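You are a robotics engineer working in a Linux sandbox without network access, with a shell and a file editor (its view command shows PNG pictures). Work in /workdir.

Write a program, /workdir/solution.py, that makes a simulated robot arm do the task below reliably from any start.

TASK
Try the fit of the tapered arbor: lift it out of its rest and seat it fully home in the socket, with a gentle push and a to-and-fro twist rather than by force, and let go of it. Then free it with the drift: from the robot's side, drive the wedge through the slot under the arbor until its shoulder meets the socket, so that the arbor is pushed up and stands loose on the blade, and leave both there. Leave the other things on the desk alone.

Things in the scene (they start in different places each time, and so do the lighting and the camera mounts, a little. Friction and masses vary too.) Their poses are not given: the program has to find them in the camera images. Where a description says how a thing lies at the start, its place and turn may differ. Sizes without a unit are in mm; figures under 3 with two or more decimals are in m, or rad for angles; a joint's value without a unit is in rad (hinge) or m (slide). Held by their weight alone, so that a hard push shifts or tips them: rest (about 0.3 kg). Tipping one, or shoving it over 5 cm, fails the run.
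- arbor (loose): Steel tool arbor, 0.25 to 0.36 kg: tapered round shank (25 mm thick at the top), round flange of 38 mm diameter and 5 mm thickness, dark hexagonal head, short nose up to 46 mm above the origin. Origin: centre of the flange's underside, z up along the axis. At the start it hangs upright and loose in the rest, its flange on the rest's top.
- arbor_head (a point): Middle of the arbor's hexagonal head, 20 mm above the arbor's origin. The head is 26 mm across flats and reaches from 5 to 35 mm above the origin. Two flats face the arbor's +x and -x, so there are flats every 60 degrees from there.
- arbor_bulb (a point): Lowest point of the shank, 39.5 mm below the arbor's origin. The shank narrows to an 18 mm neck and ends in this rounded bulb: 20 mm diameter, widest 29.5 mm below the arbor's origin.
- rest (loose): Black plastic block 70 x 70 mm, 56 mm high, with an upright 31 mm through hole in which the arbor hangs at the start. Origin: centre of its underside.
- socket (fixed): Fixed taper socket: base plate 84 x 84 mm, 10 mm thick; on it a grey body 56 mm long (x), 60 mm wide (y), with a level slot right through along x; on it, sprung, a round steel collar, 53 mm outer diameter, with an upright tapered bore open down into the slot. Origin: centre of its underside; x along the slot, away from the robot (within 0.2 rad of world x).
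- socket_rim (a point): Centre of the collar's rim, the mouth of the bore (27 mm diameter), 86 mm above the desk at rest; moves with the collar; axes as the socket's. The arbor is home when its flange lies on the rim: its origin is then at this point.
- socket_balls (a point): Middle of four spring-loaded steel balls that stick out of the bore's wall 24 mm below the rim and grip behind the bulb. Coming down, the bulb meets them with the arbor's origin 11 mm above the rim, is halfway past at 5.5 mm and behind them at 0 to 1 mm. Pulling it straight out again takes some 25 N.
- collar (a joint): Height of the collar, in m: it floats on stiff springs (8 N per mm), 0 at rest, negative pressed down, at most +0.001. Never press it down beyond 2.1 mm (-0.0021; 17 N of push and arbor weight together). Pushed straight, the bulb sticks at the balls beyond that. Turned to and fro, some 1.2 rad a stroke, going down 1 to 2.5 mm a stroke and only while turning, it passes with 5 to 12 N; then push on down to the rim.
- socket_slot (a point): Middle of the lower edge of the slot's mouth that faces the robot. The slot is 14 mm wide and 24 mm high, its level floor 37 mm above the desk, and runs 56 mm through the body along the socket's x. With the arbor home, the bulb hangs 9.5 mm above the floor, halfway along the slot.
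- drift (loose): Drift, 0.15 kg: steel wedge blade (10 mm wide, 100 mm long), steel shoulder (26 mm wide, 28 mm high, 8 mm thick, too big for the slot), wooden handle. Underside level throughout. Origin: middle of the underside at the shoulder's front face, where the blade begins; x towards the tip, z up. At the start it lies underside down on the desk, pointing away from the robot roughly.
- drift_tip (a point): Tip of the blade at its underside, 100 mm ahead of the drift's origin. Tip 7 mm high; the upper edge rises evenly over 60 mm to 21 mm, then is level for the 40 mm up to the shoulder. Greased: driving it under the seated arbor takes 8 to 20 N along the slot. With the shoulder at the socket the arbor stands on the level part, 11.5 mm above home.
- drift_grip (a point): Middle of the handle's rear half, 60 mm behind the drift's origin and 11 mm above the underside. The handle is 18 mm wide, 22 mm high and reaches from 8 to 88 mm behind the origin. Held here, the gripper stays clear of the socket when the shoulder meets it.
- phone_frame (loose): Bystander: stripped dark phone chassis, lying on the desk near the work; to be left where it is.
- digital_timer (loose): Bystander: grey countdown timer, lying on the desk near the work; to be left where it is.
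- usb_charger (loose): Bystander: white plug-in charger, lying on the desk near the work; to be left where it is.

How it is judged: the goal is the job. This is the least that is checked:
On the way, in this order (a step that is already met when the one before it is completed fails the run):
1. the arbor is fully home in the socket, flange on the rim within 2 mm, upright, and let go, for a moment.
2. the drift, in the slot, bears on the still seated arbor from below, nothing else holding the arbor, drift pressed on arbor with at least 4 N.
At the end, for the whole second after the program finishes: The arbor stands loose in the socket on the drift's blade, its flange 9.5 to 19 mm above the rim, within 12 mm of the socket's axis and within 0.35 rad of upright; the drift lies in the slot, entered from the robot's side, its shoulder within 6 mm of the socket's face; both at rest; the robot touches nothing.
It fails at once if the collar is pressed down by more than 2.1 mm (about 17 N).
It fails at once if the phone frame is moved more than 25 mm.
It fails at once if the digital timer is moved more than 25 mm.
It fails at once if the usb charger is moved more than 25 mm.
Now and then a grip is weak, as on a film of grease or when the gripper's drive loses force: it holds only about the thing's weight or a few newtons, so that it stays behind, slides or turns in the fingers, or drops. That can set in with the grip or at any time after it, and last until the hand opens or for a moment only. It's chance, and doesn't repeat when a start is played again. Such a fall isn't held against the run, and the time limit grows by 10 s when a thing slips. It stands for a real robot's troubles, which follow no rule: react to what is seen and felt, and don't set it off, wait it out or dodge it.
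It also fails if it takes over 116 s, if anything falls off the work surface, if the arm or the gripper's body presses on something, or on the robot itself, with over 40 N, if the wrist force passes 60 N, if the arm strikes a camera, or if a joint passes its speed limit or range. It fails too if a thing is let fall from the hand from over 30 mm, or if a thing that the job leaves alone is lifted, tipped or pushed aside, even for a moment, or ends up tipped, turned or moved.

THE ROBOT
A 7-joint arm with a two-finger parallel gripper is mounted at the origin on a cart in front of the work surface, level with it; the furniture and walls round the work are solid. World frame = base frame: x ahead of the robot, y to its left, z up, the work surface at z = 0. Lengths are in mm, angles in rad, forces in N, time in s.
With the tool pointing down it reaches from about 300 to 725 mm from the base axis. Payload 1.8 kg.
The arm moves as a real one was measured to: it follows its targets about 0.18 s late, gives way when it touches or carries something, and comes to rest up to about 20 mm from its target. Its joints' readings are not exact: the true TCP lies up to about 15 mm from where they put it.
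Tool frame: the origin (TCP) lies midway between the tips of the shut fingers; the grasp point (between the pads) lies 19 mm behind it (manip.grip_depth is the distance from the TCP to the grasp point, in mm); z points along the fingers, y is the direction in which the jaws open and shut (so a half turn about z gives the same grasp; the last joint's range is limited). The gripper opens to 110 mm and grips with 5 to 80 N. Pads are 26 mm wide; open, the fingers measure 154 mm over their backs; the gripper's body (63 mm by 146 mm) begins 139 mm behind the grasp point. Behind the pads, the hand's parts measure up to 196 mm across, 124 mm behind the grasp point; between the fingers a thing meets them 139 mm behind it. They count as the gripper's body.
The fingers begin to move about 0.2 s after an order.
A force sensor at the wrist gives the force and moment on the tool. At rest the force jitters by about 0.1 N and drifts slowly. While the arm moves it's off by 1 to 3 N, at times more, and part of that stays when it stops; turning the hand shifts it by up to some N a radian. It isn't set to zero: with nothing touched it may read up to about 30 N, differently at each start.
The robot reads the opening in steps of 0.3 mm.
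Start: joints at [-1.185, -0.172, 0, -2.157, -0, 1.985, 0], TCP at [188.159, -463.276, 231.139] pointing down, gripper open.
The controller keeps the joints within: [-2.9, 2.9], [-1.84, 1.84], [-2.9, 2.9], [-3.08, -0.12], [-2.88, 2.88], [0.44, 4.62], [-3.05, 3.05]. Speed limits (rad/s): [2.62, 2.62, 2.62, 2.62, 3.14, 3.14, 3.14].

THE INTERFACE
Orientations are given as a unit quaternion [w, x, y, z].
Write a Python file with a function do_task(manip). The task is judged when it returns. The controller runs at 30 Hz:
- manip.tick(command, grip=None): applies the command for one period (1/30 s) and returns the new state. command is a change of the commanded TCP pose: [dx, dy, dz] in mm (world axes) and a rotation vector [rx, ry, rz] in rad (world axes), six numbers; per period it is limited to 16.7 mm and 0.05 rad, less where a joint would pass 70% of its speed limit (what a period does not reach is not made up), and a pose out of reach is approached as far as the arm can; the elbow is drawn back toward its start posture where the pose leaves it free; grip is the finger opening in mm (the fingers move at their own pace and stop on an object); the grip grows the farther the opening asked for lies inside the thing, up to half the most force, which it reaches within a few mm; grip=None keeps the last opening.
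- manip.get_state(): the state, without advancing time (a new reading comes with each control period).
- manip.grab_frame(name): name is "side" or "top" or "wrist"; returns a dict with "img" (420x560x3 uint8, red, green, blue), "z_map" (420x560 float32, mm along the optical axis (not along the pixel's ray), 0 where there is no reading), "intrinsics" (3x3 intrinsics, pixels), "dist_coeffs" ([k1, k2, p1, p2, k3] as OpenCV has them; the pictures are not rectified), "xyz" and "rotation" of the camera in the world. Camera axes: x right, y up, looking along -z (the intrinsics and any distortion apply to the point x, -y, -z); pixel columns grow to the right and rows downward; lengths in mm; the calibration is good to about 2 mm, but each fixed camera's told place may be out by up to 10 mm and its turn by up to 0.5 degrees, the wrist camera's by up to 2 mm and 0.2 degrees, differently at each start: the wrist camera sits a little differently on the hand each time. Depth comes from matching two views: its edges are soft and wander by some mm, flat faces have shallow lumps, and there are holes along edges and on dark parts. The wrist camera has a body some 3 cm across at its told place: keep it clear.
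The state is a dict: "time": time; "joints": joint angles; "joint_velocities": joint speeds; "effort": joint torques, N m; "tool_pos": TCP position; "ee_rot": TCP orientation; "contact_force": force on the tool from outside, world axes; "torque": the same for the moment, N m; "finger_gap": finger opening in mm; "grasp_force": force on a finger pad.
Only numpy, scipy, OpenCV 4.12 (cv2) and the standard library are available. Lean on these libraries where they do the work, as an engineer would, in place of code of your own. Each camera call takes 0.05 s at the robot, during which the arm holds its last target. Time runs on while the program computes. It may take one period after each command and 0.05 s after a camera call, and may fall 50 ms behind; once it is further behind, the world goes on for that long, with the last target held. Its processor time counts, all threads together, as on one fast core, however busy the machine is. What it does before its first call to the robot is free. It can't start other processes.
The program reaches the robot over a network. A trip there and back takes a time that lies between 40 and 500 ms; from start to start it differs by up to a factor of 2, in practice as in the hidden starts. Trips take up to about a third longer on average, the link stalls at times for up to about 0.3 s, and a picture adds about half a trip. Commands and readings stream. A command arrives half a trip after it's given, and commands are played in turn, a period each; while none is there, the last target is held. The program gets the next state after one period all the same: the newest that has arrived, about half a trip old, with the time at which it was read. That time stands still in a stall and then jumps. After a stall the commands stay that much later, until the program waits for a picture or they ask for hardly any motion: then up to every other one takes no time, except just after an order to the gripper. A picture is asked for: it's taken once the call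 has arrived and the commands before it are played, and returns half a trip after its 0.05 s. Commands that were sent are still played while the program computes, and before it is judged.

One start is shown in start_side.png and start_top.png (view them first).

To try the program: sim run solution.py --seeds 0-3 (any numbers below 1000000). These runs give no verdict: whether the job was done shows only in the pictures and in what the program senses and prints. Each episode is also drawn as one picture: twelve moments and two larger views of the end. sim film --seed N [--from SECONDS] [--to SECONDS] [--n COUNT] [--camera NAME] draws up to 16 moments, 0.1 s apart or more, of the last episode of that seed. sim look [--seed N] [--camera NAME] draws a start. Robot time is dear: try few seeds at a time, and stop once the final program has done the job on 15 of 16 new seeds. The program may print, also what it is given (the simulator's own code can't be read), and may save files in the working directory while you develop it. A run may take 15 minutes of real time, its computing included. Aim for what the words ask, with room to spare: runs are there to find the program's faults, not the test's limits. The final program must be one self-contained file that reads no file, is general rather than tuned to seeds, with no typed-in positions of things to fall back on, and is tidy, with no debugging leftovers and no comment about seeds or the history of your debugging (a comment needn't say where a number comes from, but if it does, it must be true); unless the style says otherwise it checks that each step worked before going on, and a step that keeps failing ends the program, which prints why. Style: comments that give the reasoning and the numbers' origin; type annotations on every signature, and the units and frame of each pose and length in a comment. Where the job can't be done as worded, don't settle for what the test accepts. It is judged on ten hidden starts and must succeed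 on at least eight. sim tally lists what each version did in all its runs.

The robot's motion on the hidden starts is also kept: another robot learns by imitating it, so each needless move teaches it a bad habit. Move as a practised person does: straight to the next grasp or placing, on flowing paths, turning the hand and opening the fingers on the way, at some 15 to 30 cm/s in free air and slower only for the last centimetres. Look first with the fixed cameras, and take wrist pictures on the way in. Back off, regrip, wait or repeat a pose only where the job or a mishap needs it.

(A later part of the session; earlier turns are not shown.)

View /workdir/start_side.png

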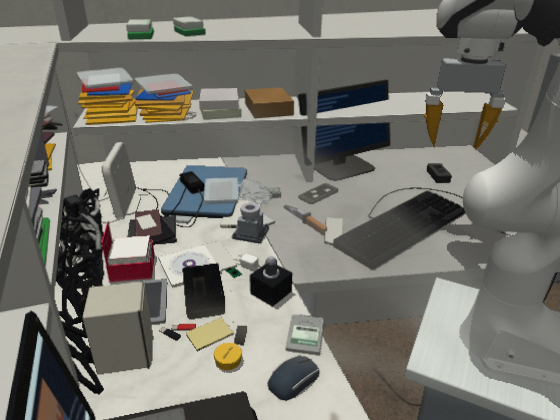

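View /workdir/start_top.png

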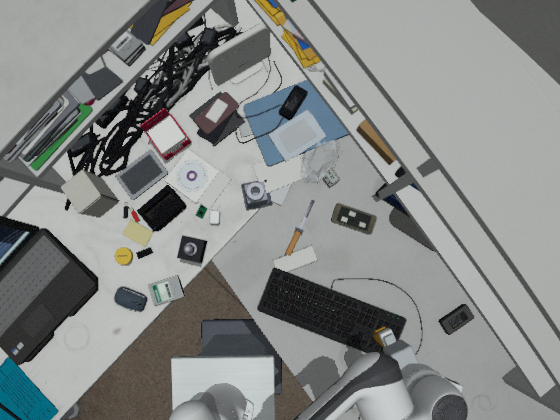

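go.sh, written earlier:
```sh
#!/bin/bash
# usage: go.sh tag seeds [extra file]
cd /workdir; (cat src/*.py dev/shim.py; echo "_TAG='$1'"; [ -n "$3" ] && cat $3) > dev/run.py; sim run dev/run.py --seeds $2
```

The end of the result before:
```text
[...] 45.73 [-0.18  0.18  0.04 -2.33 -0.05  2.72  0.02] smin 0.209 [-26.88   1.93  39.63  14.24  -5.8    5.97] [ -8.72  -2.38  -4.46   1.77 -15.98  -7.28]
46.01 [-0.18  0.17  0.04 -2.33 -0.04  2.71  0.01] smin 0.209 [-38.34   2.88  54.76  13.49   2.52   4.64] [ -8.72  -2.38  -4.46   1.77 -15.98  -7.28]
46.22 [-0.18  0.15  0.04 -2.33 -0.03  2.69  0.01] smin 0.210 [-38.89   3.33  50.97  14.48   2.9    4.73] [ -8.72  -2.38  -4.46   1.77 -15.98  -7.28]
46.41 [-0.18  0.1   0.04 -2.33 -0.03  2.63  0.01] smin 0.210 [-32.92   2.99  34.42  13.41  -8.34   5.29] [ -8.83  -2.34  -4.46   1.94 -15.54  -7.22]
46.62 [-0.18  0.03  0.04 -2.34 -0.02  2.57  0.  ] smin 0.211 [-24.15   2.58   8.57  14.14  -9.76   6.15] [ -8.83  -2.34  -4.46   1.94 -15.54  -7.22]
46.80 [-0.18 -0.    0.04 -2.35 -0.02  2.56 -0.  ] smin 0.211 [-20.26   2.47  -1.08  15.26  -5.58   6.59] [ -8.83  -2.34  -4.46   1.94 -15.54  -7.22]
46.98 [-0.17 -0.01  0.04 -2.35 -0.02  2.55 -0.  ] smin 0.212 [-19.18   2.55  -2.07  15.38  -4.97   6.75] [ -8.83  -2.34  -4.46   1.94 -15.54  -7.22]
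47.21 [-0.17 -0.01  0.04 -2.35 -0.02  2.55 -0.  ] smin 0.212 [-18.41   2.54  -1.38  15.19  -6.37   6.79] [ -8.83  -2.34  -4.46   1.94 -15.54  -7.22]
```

```bash
cd /workdir && python - <<'E'
def sub(fn, old, new):
    s=open(fn).read(); assert s.count(old)==1,(fn,old[:50],s.count(old)); open(fn,'w').write(s.replace(old,new))
d='src/d_task.py'
sub(d,'''HANDLE_GRASP = hand_down([-45, 0, 6.5], 0.0, lean=0.2)
''','''LEAN = 0.2  # rad; at twice that, low over the desk, the wrist would reach its singular pose
HANDLE_GRASP = hand_down([-45, 0, 6.5], 0.0, LEAN)
''')
sub(d,'''    reach_down(arm, drift @ HANDLE_GRASP)
''','''    # The hand follows a drift that lies tip down, but does not lean farther for one that lies tip up.
    grasp = hand_down(drift.at(HANDLE_GRASP.p), drift.yaw, LEAN + min(0.0, np.arcsin(drift.R[2, 0])))
    reach_down(arm, grasp)
''')
sub(d,'''[1, 0, 1], HANDLE_GRASP.inverse().R)


def carry_to_slot''','''[1, 0, 1], grasp.R.T @ drift.R)


def tip_depth(drift: Pose, slot: Pose) -> float:
    """How far (mm) the drift's tip is inside the slot (world poses); minus infinity if it is off its line."""
    depth, side, height = slot.local((drift @ TIP).p)
    return depth if abs(side) < 12 and abs(height) < 15 else -np.inf


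def carry_to_slot''')
sub(d,'''    depth, side, height = slot.local(tip.p)
    if abs(side) < 12 and height > -6 and depth > -30:  # in the slot or against its mouth: straight back
        via, speed = [], 80
    else:  # up first, which lifts the handle over the clutter behind it
        via,''','''    if tip_depth(arm.goal @ held, slot) > BEFORE_SLOT.p[0]:  # in the slot or against its mouth: straight back
        via, speed = [], 80
    else:  # up first, which lifts the handle over the clutter behind it
        side = slot.local(tip.p)[1]
        via,''')
s=open(d).read()
i=s.index('def under_arbor');j=s.index('def drive(');s=s[:i]+s[j:]
i=s.index('def present_drift');j=s.index('def free_arbor')
s=s[:i]+'''def lay_drift_back(arm: Arm, held: Pose, slot: Pose, spot: Pose) -> None:
    """Return the drift, held (tool frame) as when it was taken, from the slot to spot (world poses)."""
    inside = tip_depth(arm.goal @ held, slot) - BEFORE_SLOT.p[0]
    if inside > 8 and holding(arm, HANDLE_WIDTH):
        arm.follow(curve(arm.goal, arm.goal.shifted(-inside * slot.R[:, 0]), speed=80, ramp=0.4), leaving=True)
    set_back(arm, spot @ held.inverse(), HANDLE_WIDTH)
    low = HANDLE_HEIGHT + 12 - arm.goal.p[2]
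    if low > 0 and not holding(arm, HANDLE_WIDTH):
        # Fingers that have shut on top of the handle would roll it over as they open.
        arm.follow(curve(arm.goal, arm.goal.shifted(UP * low), speed=120, ramp=0.3), leaving=True)


def present_drift(arm: Arm, taken: Pose, socket: Pose, spot: Pose) -> Pose:
    """Carry the drift, just taken (tool frame), to the socket and drive it in; returns the socket's pose.

    If it slips on the way it is laid back at spot, where it is known to lie flat. Both are world poses.
    """
    held = taken
    if tip_depth(arm.goal @ held, socket @ SLOT) > UNDER_BULB:
        drive(arm, held, socket @ SLOT, 0.0)
        return socket
    # After a blocked try the aim moves aside, in case the picture misleads the same way again.
    for aim in (0.0, 0.0, 1.3, -1.3):
        if not carry_to_slot(arm, held, socket @ SLOT):
            break
        view = arm.look()
        seen = measure_held_drift(view, held)
        print("held", seen and seen.minus(held) * [1, 1, 1, 1e3, 1e3, 1e3]) #DEV
        # A small pivot is allowed for; a larger one would take the slot out of the picture.
        if seen is None or not gripping(arm, HANDLE_WIDTH) or abs((HANDLE_GRASP @ seen).R[2, 0]) > 0.12:
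            break
        if arm.gap > HANDLE_WIDTH:  # upright, a firm grip reads 2 mm less than the handle's width
            lay_drift_back(arm, taken, socket @ SLOT, spot)
            let_go(arm)
            raise Failure("the drift has rolled on to its side")
        old = socket #DEV
        held, socket = seen, measure_mouth(view, socket)
        print("mouth", socket.minus(old)) #DEV
        if drive(arm, held, socket @ SLOT, aim):
            return socket
        if tip_depth(arm.pose @ held, socket @ SLOT) > UNDER_BULB and not gripping(arm, HANDLE_WIDTH):
            return socket  # it stays where it is for a new grip
        print("The drift has not gone in.")
    else:
        raise Failure("the drift does not go through the slot")
    print("The drift is slipping in the fingers.")
    lay_drift_back(arm, taken, socket @ SLOT, spot)
    return socket


'''+s[j:]
open(d,'w').write(s)
sub(d,'''BEFORE_SLOT = upright([-21, 0, 3.5], 0.0)
''','''BEFORE_SLOT = upright([-21, 0, 3.5], 0.0)
UNDER_BULB = MOUTH + 12  # mm: with its tip this deep, the bulb keeps the drift from tipping out of the slot
''')
E
cat > dev/cases.json <<'E'
[[18,3.3,99,18.6],[26,0.35,99,25.8]]
E
dev/go.sh PEEKl 34-35 dev/h_drop.py | grep -vE "^    [0-9] "; python dev/ev.py | tail -2
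```

```text
seed 34: ran (41.57 s, 0.51 s of it while the program computed)
  peaks (forces smoothed over 0.04 s; joint_speed as a share of its limit): {'wrist_N': 18.14, 'joint_speed': 0.41}
  printed:
    CASE [26, 0.35, 99, 25.8]
    grip 23.715 [-0.99 -0.48  1.86  0.    0.   -0.  ]
    held [-0.94  0.    8.14] [-4.03  4.89 12.93] [628.46 -40.69  -0.68] 0.06439999999999999
    The arbor needs a new grip.
    grip 26.520000000000003 [ 1.64 -6.47  0.31 -0.   -0.    0.01]
    held [-1.41  0.    9.68] [-1.78 -0.48  9.02] [628.53 -40.44  -0.59] 0.06336
    nose [ 2.55 -1.74  0.26]
    drift [ 518.7  -348.71    0.  ] 0.0 15.81 [ 1.48 -0.02  0.99  0.   -0.    0.  ]
    held [-0.66 -0.29 -0.09 -0.21 -8.88  1.02]
    support 0.6423675417900085
    mouth [-0.33 -0.13  0.59  0.    0.    0.  ]
    entry -0.05559484707607967
    driven 101.54581203167082 -0.44230735112450525 13.075945290286741 7.761142644827221 147 True
    Done: the arbor stands 11.0 mm above home, the shoulder 0.2 mm from the socket.
    collar peak 9.7 delay 0.30..0.52
    data/r_PEEKl_492893.pkl
seed 35: ran (48.77 s, 0.74 s of it while the program computed)
  peaks (forces smoothed over 0.04 s; joint_speed as a share of its limit): {'wrist_N': 17.24, 'joint_speed': 0.45}
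  printed:
    CASE [18, 3.3, 99, 18.6]
    grip 23.715 [-1.09 -0.64  1.43  0.   -0.    0.02]
    held [-1.24  0.    8.58] [-1.65  0.18  9.25] [ 612.15 -200.37   -0.29] 0.18336
    nose [ 1.53 -0.81 -0.26]
    drift [ 506.48 -289.69    0.  ] 0.0 15.81 [-1.55 -0.51  0.95 -0.    0.    0.02]
    held [-0.73  0.33 -0.43  1.09 -9.65 -5.25]
    support 0.70158451795578
    mouth [-0.52 -0.2   0.29  0.    0.    0.  ]
    entry 1.2612218618880118
    driven 39.06439744703917 -3.7193166168618537 0.5649151017118448 0.0 87 False
    The drift needs a new grip.
    drift [ 508.48 -219.26   19.05] 0.2257308487639883 15.81 [ 0.62  1.1   0.57  0.    0.   -0.  ]
    held [ 0.12  0.27 -0.38 -0.05 -7.04 -2.15]
    The drift is slipping in the fingers.
    The drift needs a new grip.
    drift [ 503.28 -289.12    0.  ] 0.0 15.81 [-1.    0.07 -0.11  0.   -0.    0.  ]
    held [ 0.29  0.37  0.4   1.75 -4.02 -8.54]
    support 0.6833614706993103
    mouth [ 0.08 -0.06  0.    0.    0.    0.  ]
    entry 0.6629597866057664
    driven 2.0413216272200514 0.9008797881359958 9.091784675933512 0.0 88 False
    The drift has not gone in.
    held [ -2.31   0.03   5.03  -2.66 -93.02   7.12]
    support 0.6910633444786072
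    mouth [ 0.08 -0.02  0.    0.    0.    0.  ]
    entry -2.2627523802219573
    driven 100.7468804125067 0.9887887191069229 10.465110012239077 5.9997786202656345 154 True
    Done: the arbor stands 10.9 mm above home, the shoulder 0.6 mm from the socket.
    collar peak 9.0 delay 0.30..0.42
    data/r_PEEKl_491005.pkl
seed 34 drawn, picture: /workdir/pics/film_44_34.png
seed 35 drawn, picture: /workdir/pics/film_44_35.png
2 run
data/r_PEEKl_492893.pkl ['g16 after 1.06 at 6.8 lasts 0.75 force 0.0 gap 24.5..25.8 (opened)']
data/r_PEEKl_491005.pkl ['g8 after 4.16 at 22.6 lasts 1.07 force 0.0 gap 7.9..18.6 (opened)']
```

```bash
cd /workdir && python dev/pl.py data/r_PEEKl_491005.pkl 18 46; cat > dev/t11.py <<'E'
from lib import *
import io,contextlib
fn=sys.argv[1];log,fr=pickle.load(open(fn,'rb'));V=lambda k:view(fr[k][2],log[min(fr[k][1],len(log)-1)]['joints'])
top=S.survey(fr[0][2]);ims=[]
with contextlib.redirect_stdout(io.StringIO()): so0=S.measure_socket(V(2),S.spot_socket(top))
for k in map(int,sys.argv[2:]):
    v=V(k);so=S.measure_mouth(v,so0);i=fr[k][1];slot=so@S.SLOT;h=S.measure_held_drift(v,S.HANDLE_GRASP.inverse());print(k,h.minus(S.HANDLE_GRASP.inverse()),'pose-hand',S.Pose(*log[i]['pose']).minus(v.hand))
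    ims.append(draw(v,[(S.BLADE_EDGES,v.hand@h),(np.vstack([S.BODY_EDGES,S.MOUTH_EDGES]),so)],slot.at([-25,0,-10]),55,600))
    for l in log[i:i+75:6]:
        f=lambda k:slot.inverse()@S.Pose(*l[k])@h@S.TIP
        print('%.2f'%l['time'],f('goal').p,f('pose').p,'%.3f'%f('pose').yaw,l['F'],l['trim']*[1,1,1,1e3,1e3,1e3],l['slide'][[0,2,4,6]])
sheet(ims,'pics/m.png',3)
E
python dev/t11.py data/r_PEEKl_491005.pkl 5 12 13
```

View /workdir/pics/p.png

View /workdir/pics/m.png

```text
[('top', np.float64(0.4)), ('wrist', np.float64(3.1)), ('wrist', np.float64(7.0)), ('wrist', np.float64(14.5)), ('wrist', np.float64(16.9)), ('wrist', np.float64(20.4)), ('wrist', np.float64(24.1)), ('wrist', np.float64(24.6)), ('wrist', np.float64(27.7)), ('wrist', np.float64(29.9)), ('wrist', np.float64(30.4)), ('wrist', np.float64(33.7)), ('wrist', np.float64(38.5)), ('wrist', np.float64(44.5)), ('wrist', np.float64(46.6)), ('top', np.float64(46.6))]
support 0.7014055252075195
5 [-1.58  0.3  -1.59  0.   -0.01 -0.  ] pose-hand [ 1.04  0.66 -1.56 -0.    0.    0.01]
20.39 [-21.31   0.29   2.57] [-22.25   0.68   1.82] 0.001 [0. 0. 0.] [-1.16 -0.22  0.01  1.68  2.37 -0.64] [ 0.19  1.    0.99 -0.89]
20.59 [-17.78   0.11   2.91] [-22.1    1.16   1.17] 0.005 [-0.01 -0.06  0.03] [-1.16 -0.22  0.01  1.68  2.37 -0.64] [ 0.77  1.    1.   -0.81]
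20.78 [-12.57  -0.01   3.13] [-20.77  -0.07   2.1 ] 0.005 [0.09 0.22 0.04] [-1.16 -0.22  0.01  1.68  2.37 -0.64] [1.   1.   0.64 1.  ]
20.98 [-7.97 -0.01  3.13] [-17.78  -1.36   2.85] 0.002 [-0.26 -0.17 -0.07] [-1.16 -0.02  0.01  1.24  2.37 -0.64] [ 1.    1.   -0.54  1.  ]
21.18 [-5.77 -0.    3.13] [-12.77  -0.31   2.51] 0.003 [-0.24 -0.15  0.09] [-1.16  0.17  0.09  0.17  2.34 -0.83] [ 1.  1. -1.  1.]
21.38 [-2.17 -0.    3.13] [-8.44  0.38  2.16] 0.003 [ 0.1  -0.18 -0.01] [-1.16  0.18  0.29 -1.04  1.93 -1.71] [ 1.  1. -1.  1.]
21.56 [ 0.33 -0.    3.13] [-5.95  0.89  2.15] 0.003 [-0.21 -0.12  0.22] [-1.16  0.18  0.57 -2.33  1.43 -2.68] [ 1.  1. -1.  1.]
21.79 [2.13 0.   3.13] [-1.51  1.12  2.67] 0.003 [ 0.04  0.01 -0.04] [-1.16  0.08  0.73 -3.3   1.01 -3.64] [ 1.  1. -1.  1.]
21.99 [4.73 0.   3.13] [0.84 1.38 2.77] 0.002 [-0.15 -0.13  0.01] [-1.16 -0.28  0.81 -4.07  0.59 -4.37] [ 1.  1. -1.  1.]
22.18 [9.89 0.01 2.71] [2.78 1.64 3.1 ] 0.002 [-0.26 -0.17 -0.07] [-1.16 -0.87  0.83 -4.73  0.21 -4.96] [ 1.  1. -1.  1.]
22.39 [15.23  0.01  1.64] [6.1  1.47 3.69] 0.001 [ 0.14 -0.25  0.1 ] [-1.16 -1.31  0.77 -5.19  0.02 -5.34] [ 1.  1. -1.  1.]
22.59 [23.53  0.01 -0.02] [10.45  0.99  3.26] 0.001 [-0.16 -0.29 -0.05] [-1.16 -1.31  0.77 -5.19  0.02 -5.34] [ 1.  1. -1.  1.]
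22.77 [32.53  0.02 -0.87] [14.91  0.45  2.4 ] 0.000 [-0.18 -0.08  0.44] [-1.16 -1.31  0.77 -5.19  0.02 -5.34] [ 1.  1. -1.  1.]
support 0.6894678473472595
12 [-2.99  0.52  5.36  0.   -0.1  -0.  ] pose-hand [-0.73 -0.14 -0.15  0.    0.   -0.  ]
38.51 [-22.78  -0.7  -11.22] [-20.15   1.57  -1.74] -0.006 [0. 0. 0.] [  0.74   0.14   6.32  -5.75 -20.07  -2.54] [-1.   -0.36  0.99 -0.88]
38.67 [-19.25  -0.5   -7.41] [-20.24   1.67  -1.86] -0.006 [ 0.01 -0.02  0.04] [  0.74   0.14   6.32  -5.75 -20.07  -2.54] [ 0.89 -1.    1.   -1.  ]
38.89 [-14.05  -0.12   0.06] [-20.48   1.22  -1.67] -0.006 [ 0.09 -0.03 -0.07] [  0.74   0.14   6.32  -5.75 -20.07  -2.54] [ 1. -1.  1. -1.]
39.10 [-8.84  0.06  3.41] [-15.82  -0.08   3.91] -0.003 [0.15 0.21 0.3 ] [  0.74   0.14   6.32  -5.75 -20.07  -2.54] [ 1.   -0.06  1.   -0.52]
39.31 [-6.51  0.06  3.41] [-11.89  -0.99  10.25] 0.002 [-0.45 -0.25  0.16] [  0.74   0.14   5.76  -5.75 -19.46  -2.54] [0.7  1.   0.49 1.  ]
39.51 [-4.71  0.06  3.41] [-8.58 -1.23 12.02] -0.000 [-0.19 -0.42  0.1 ] [  0.74   0.23   4.76  -5.69 -15.88  -2.52] [0.4  1.   0.07 1.  ]
39.71 [-1.91  0.06  3.41] [-5.27 -0.35 10.44] 0.003 [-0.2   0.36  0.03] [  0.74   0.23   3.64  -4.47 -11.71  -2.71] [ 0.54  1.   -0.69  1.  ]
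39.88 [0.29 0.06 3.41] [-3.82 -1.68  9.64] 0.001 [-0.09 -0.22  0.22] [ 0.72  0.56  2.53 -3.24 -7.52 -2.73] [ 0.63  1.   -1.    1.  ]
40.09 [2.09 0.06 3.41] [-1.   -2.41  8.36] 0.000 [-0.19 -0.06  0.46] [ 0.72  1.29  1.59 -2.12 -3.38 -2.21] [ 0.68  1.   -1.    1.  ]
40.29 [4.69 0.07 3.41] [ 1.42 -1.77  6.19] 0.001 [-0.21 -0.4   0.05] [ 0.72  1.91  0.99 -0.72 -0.38 -1.85] [ 1.  1. -1.  1.]
40.48 [9.86 0.07 3.01] [ 3.71 -1.15  4.67] 0.001 [-0.26 -0.19 -0.09] [ 0.72  2.29  0.72  0.72  1.55 -1.66] [ 1.  1. -1.  1.]
40.69 [15.86  0.07  1.81] [ 7.53 -0.51  3.96] 0.002 [-0.19 -0.1  -0.19] [ 0.72  2.4   0.65  1.45  2.25 -1.6 ] [ 1.  1. -1.  1.]
40.90 [24.76  0.08  0.03] [12.24 -0.21  3.13] 0.002 [ 0.1  -0.37  0.11] [ 0.72  2.4   0.65  1.45  2.25 -1.6 ] [ 1.  1. -1.  1.]
support 0.6767950654029846
Traceback (most recent call last):
  File "/workdir/dev/t11.py", line 7, in <module>
    v=V(k);so=S.measure_mouth(v,so0);i=fr[k][1];slot=so@S.SLOT;h=S.measure_held_drift(v,S.HANDLE_GRASP.inverse());print(k,h.minus(S.HANDLE_GRASP.inverse()),'pose-hand',S.Pose(*log[i]['pose']).minus(v.hand))
                                                                                                                          ^^^^^^^
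AttributeError: 'NoneType' object has no attribute 'minus'
```

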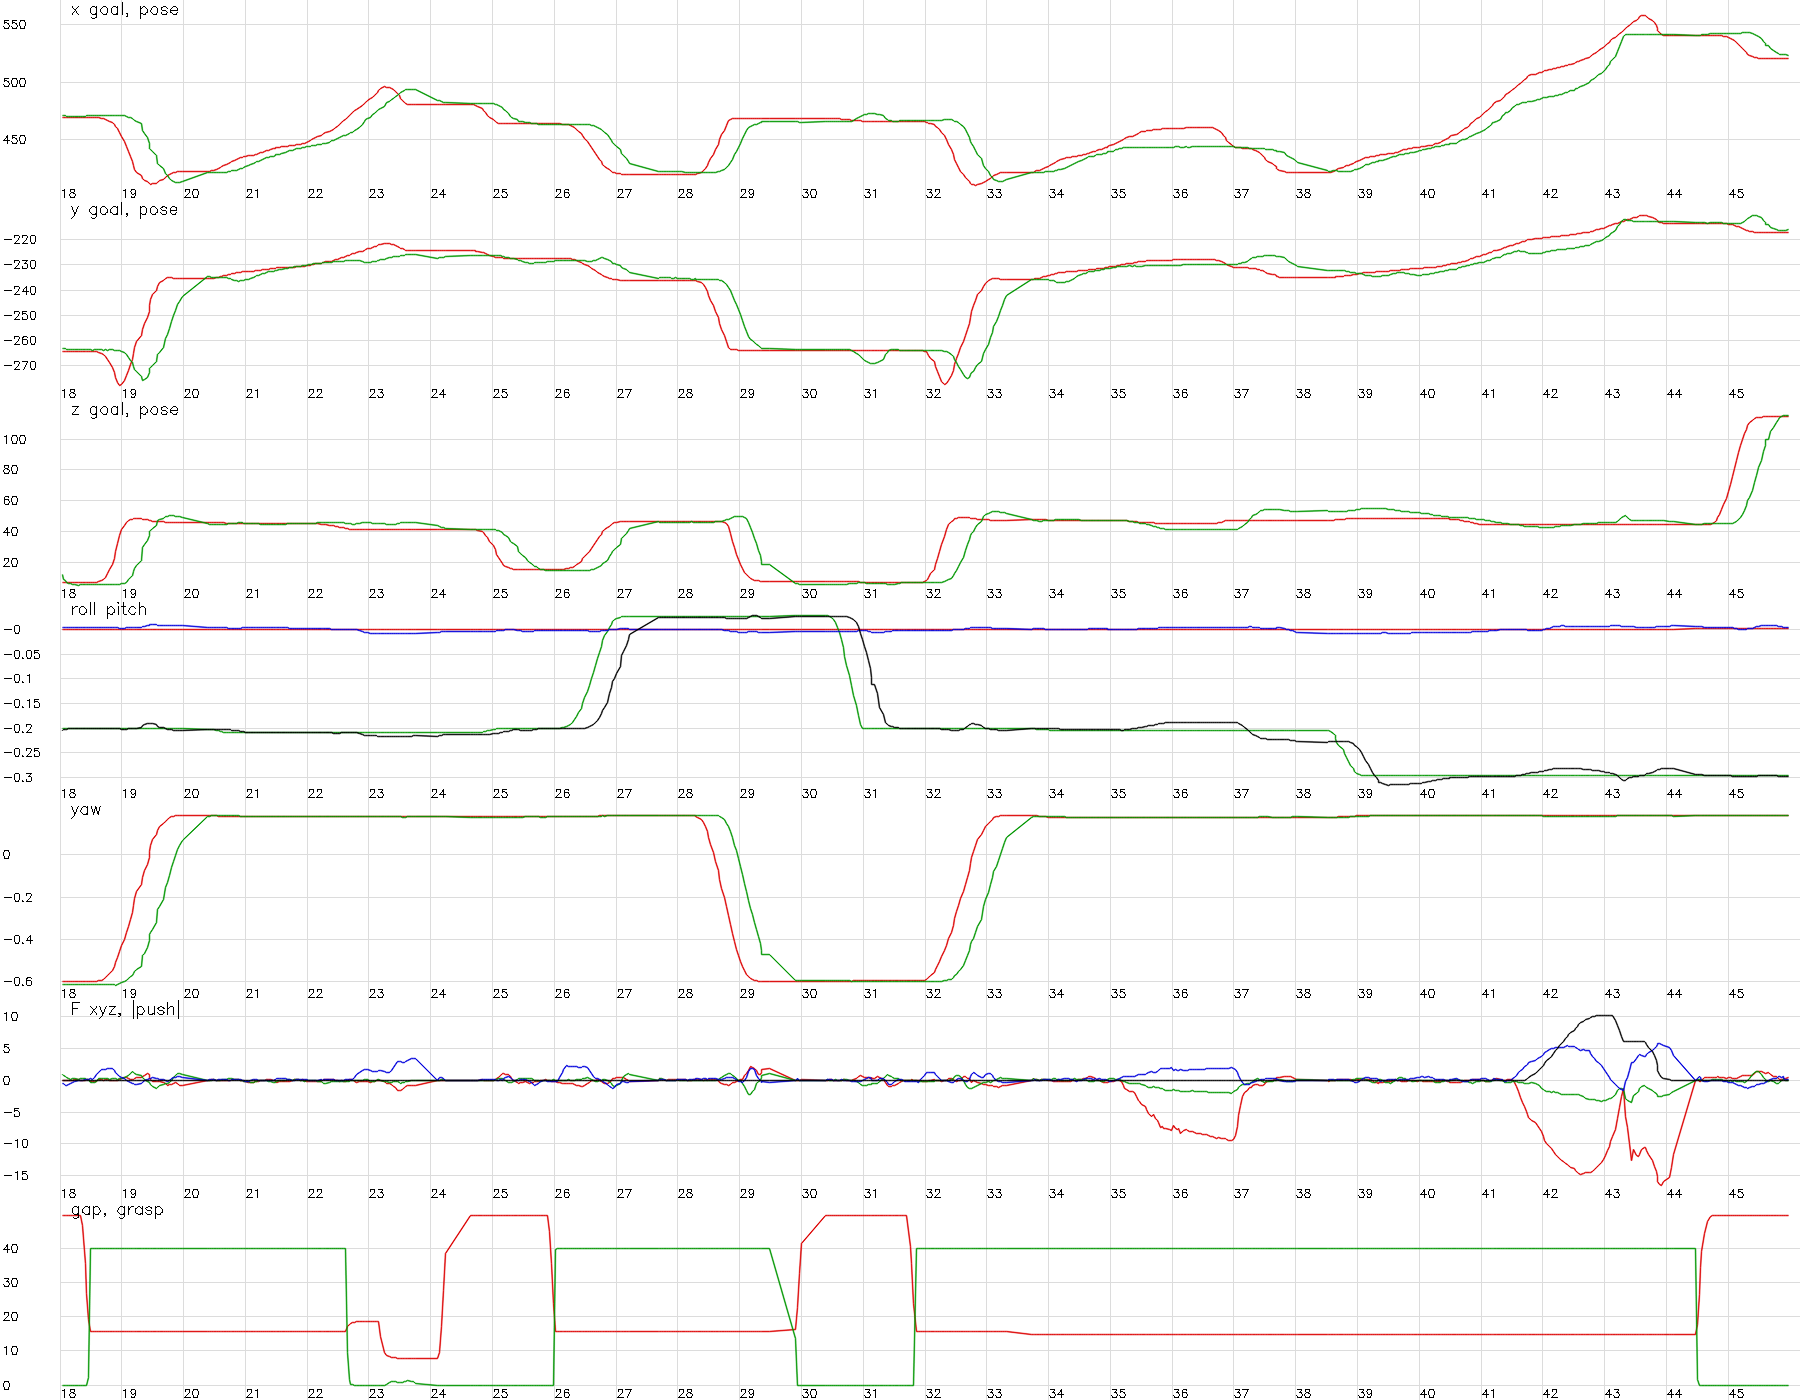

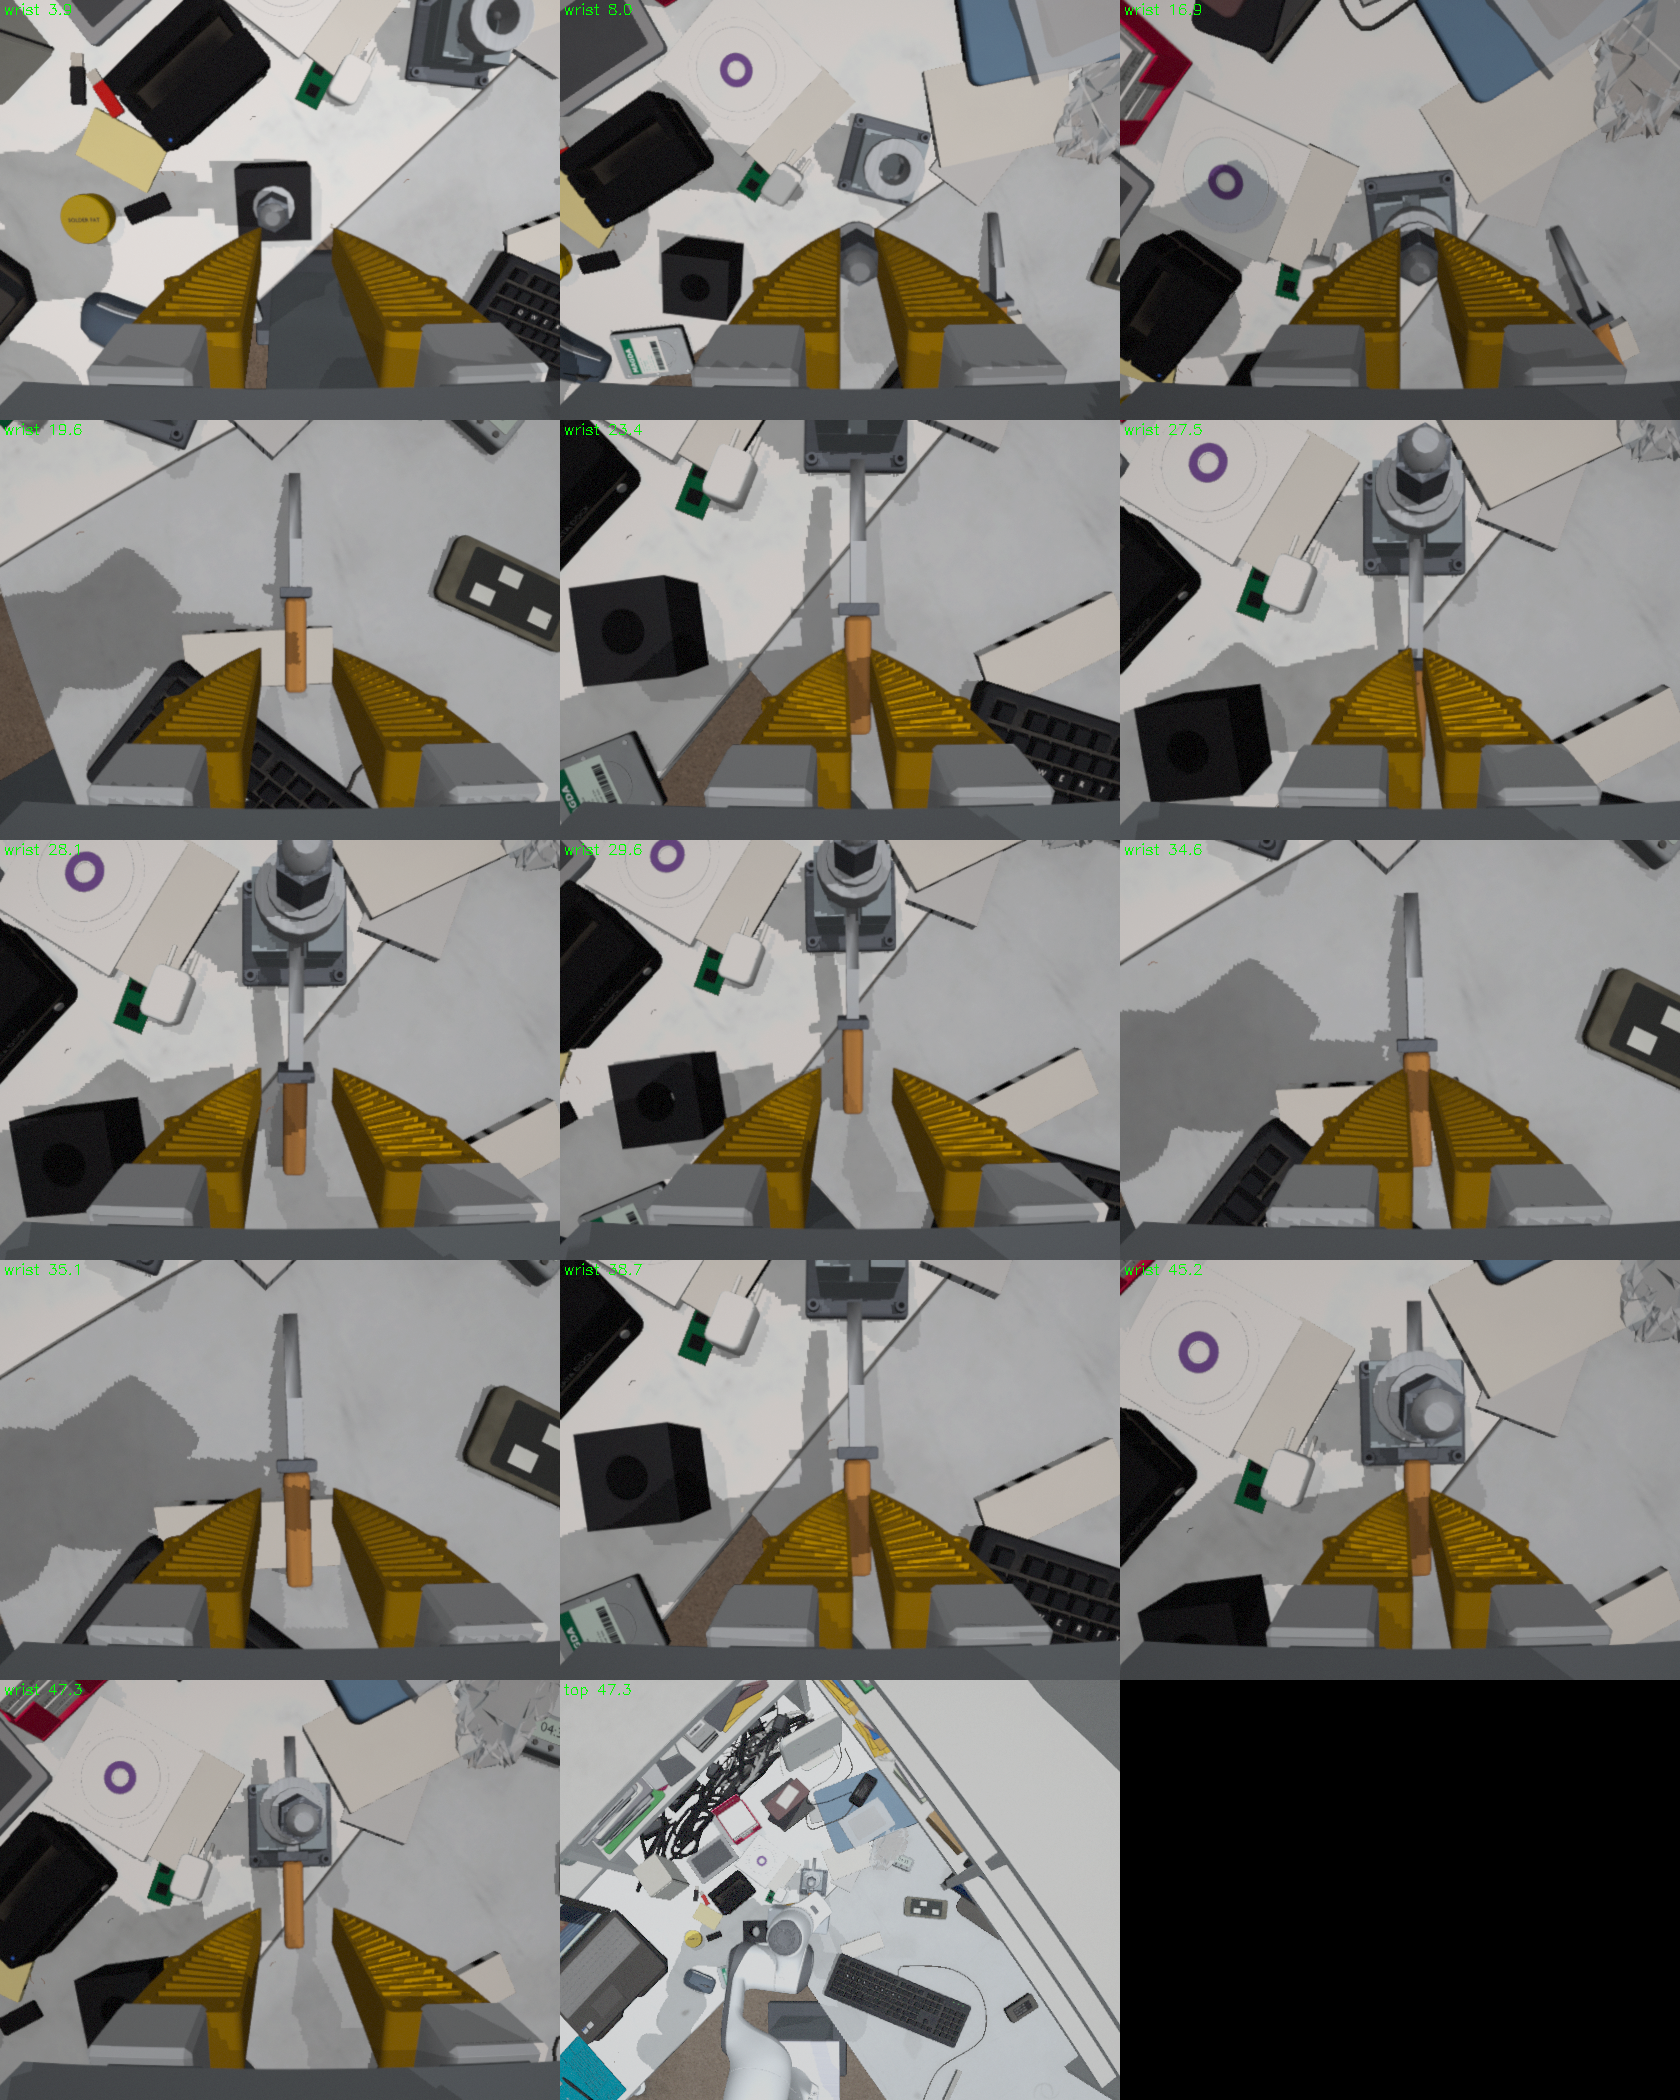

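```bash
cd /workdir && python dev/t11.py data/r_PEEKl_491005.pkl 5 11 12 | sed -n 16,31p; python dev/pl.py data/r_PEEKl_492893.pkl 4 24
```

View /workdir/pics/m.png

View /workdir/pics/p.png

```text
support 0.6831820011138916
11 [-0.58  0.34  0.34  0.   -0.01 -0.01] pose-hand [ 0.86  0.47 -1.84 -0.    0.    0.01]
33.73 [-20.59   0.43   3.33] [-20.44  -0.8    3.35] -0.001 [0. 0. 0.] [ 0.09  0.02  0.6  -1.17  2.85 -4.99] [-0.02  1.    1.   -0.89]
33.92 [-17.06   0.08   3.28] [-20.38  -0.24   2.15] 0.004 [0.05 0.03 0.04] [ 0.09  0.02  0.6  -1.17  2.85 -4.99] [0.25 1.   1.   1.  ]
34.12 [-11.86  -0.14   3.24] [-19.37  -1.18   2.98] 0.004 [-0.17  0.26 -0.04] [ 0.09  0.02  0.6  -1.17  2.85 -4.99] [1.   1.   0.57 1.  ]
34.33 [-7.26 -0.13  3.24] [-15.77  -2.37   3.49] -0.001 [-0.2  -0.01  0.26] [ 0.09  0.34  0.59 -1.17  2.85 -4.99] [ 1.    1.   -0.48  1.  ]
34.52 [-5.46 -0.13  3.24] [-10.06  -0.97   3.12] -0.002 [ 0.09  0.04 -0.03] [ 0.09  0.56  0.55 -1.28  2.61 -4.69] [ 1.    1.   -0.91  1.  ]
34.73 [-2.36 -0.13  3.24] [-6.25 -0.34  2.6 ] -0.003 [ 0.46 -0.21  0.16] [ 0.09  0.56  0.6  -1.6   2.03 -4.3 ] [ 1.  1. -1.  1.]
34.92 [ 1.24 -0.13  3.24] [-3.51  0.24  2.64] -0.002 [-0.44 -0.13  0.05] [ 0.09  0.51  0.74 -2.04  1.38 -4.05] [ 1.  1. -1.  1.]
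35.11 [ 5.51 -0.13  3.24] [-0.17  0.51  3.19] -0.001 [0.01 0.1  0.12] [ 0.09  0.37  0.79 -2.38  1.04 -4.06] [ 1.  1. -1.  1.]
35.32 [10.71 -0.12  2.7 ] [1.36 0.63 2.38] -0.001 [-1.79 -0.48  0.57] [ 0.09  0.26  0.84 -2.63  0.75 -4.21] [ 1.  1. -1.  1.]
35.51 [15.21 -0.12  1.8 ] [1.49 0.53 0.41] -0.001 [-3.79 -0.73  0.86] [ 0.09  0.26  1.27 -2.82 -0.6  -4.32] [ 1.  1. -1.  1.]
35.73 [17.23 -0.12  1.39] [ 1.76  0.5  -2.33] -0.002 [-6.09 -1.12  1.21] [ 0.09  0.35  1.93 -3.16 -3.43 -4.21] [ 1.  1. -1.  1.]
35.89 [18.03 -0.12  1.23] [ 1.45  0.51 -4.67] -0.003 [-7.61 -1.56  1.77] [ 0.09  0.89  3.03 -3.57 -7.73 -3.85] [ 1.  1. -1.  1.]
36.11 [18.51 -0.12  1.14] [ 1.95  0.58 -5.25] -0.003 [-7.56 -1.65  1.42] [  0.09   1.79   4.29  -4.12 -12.47  -3.32] [ 1.  1. -1.  1.]
support 0.6894678473472595
[('top', np.float64(0.4)), ('wrist', np.float64(3.9)), ('wrist', np.float64(8.2)), ('wrist', np.float64(8.5)), ('wrist', np.float64(9.2)), ('wrist', np.float64(10.6)), ('wrist', np.float64(12.2)), ('wrist', np.float64(16.2)), ('wrist', np.float64(23.8)), ('wrist', np.float64(27.0)), ('wrist', np.float64(31.3)), ('wrist', np.float64(37.1)), ('wrist', np.float64(39.2)), ('top', np.float64(39.2))]
```

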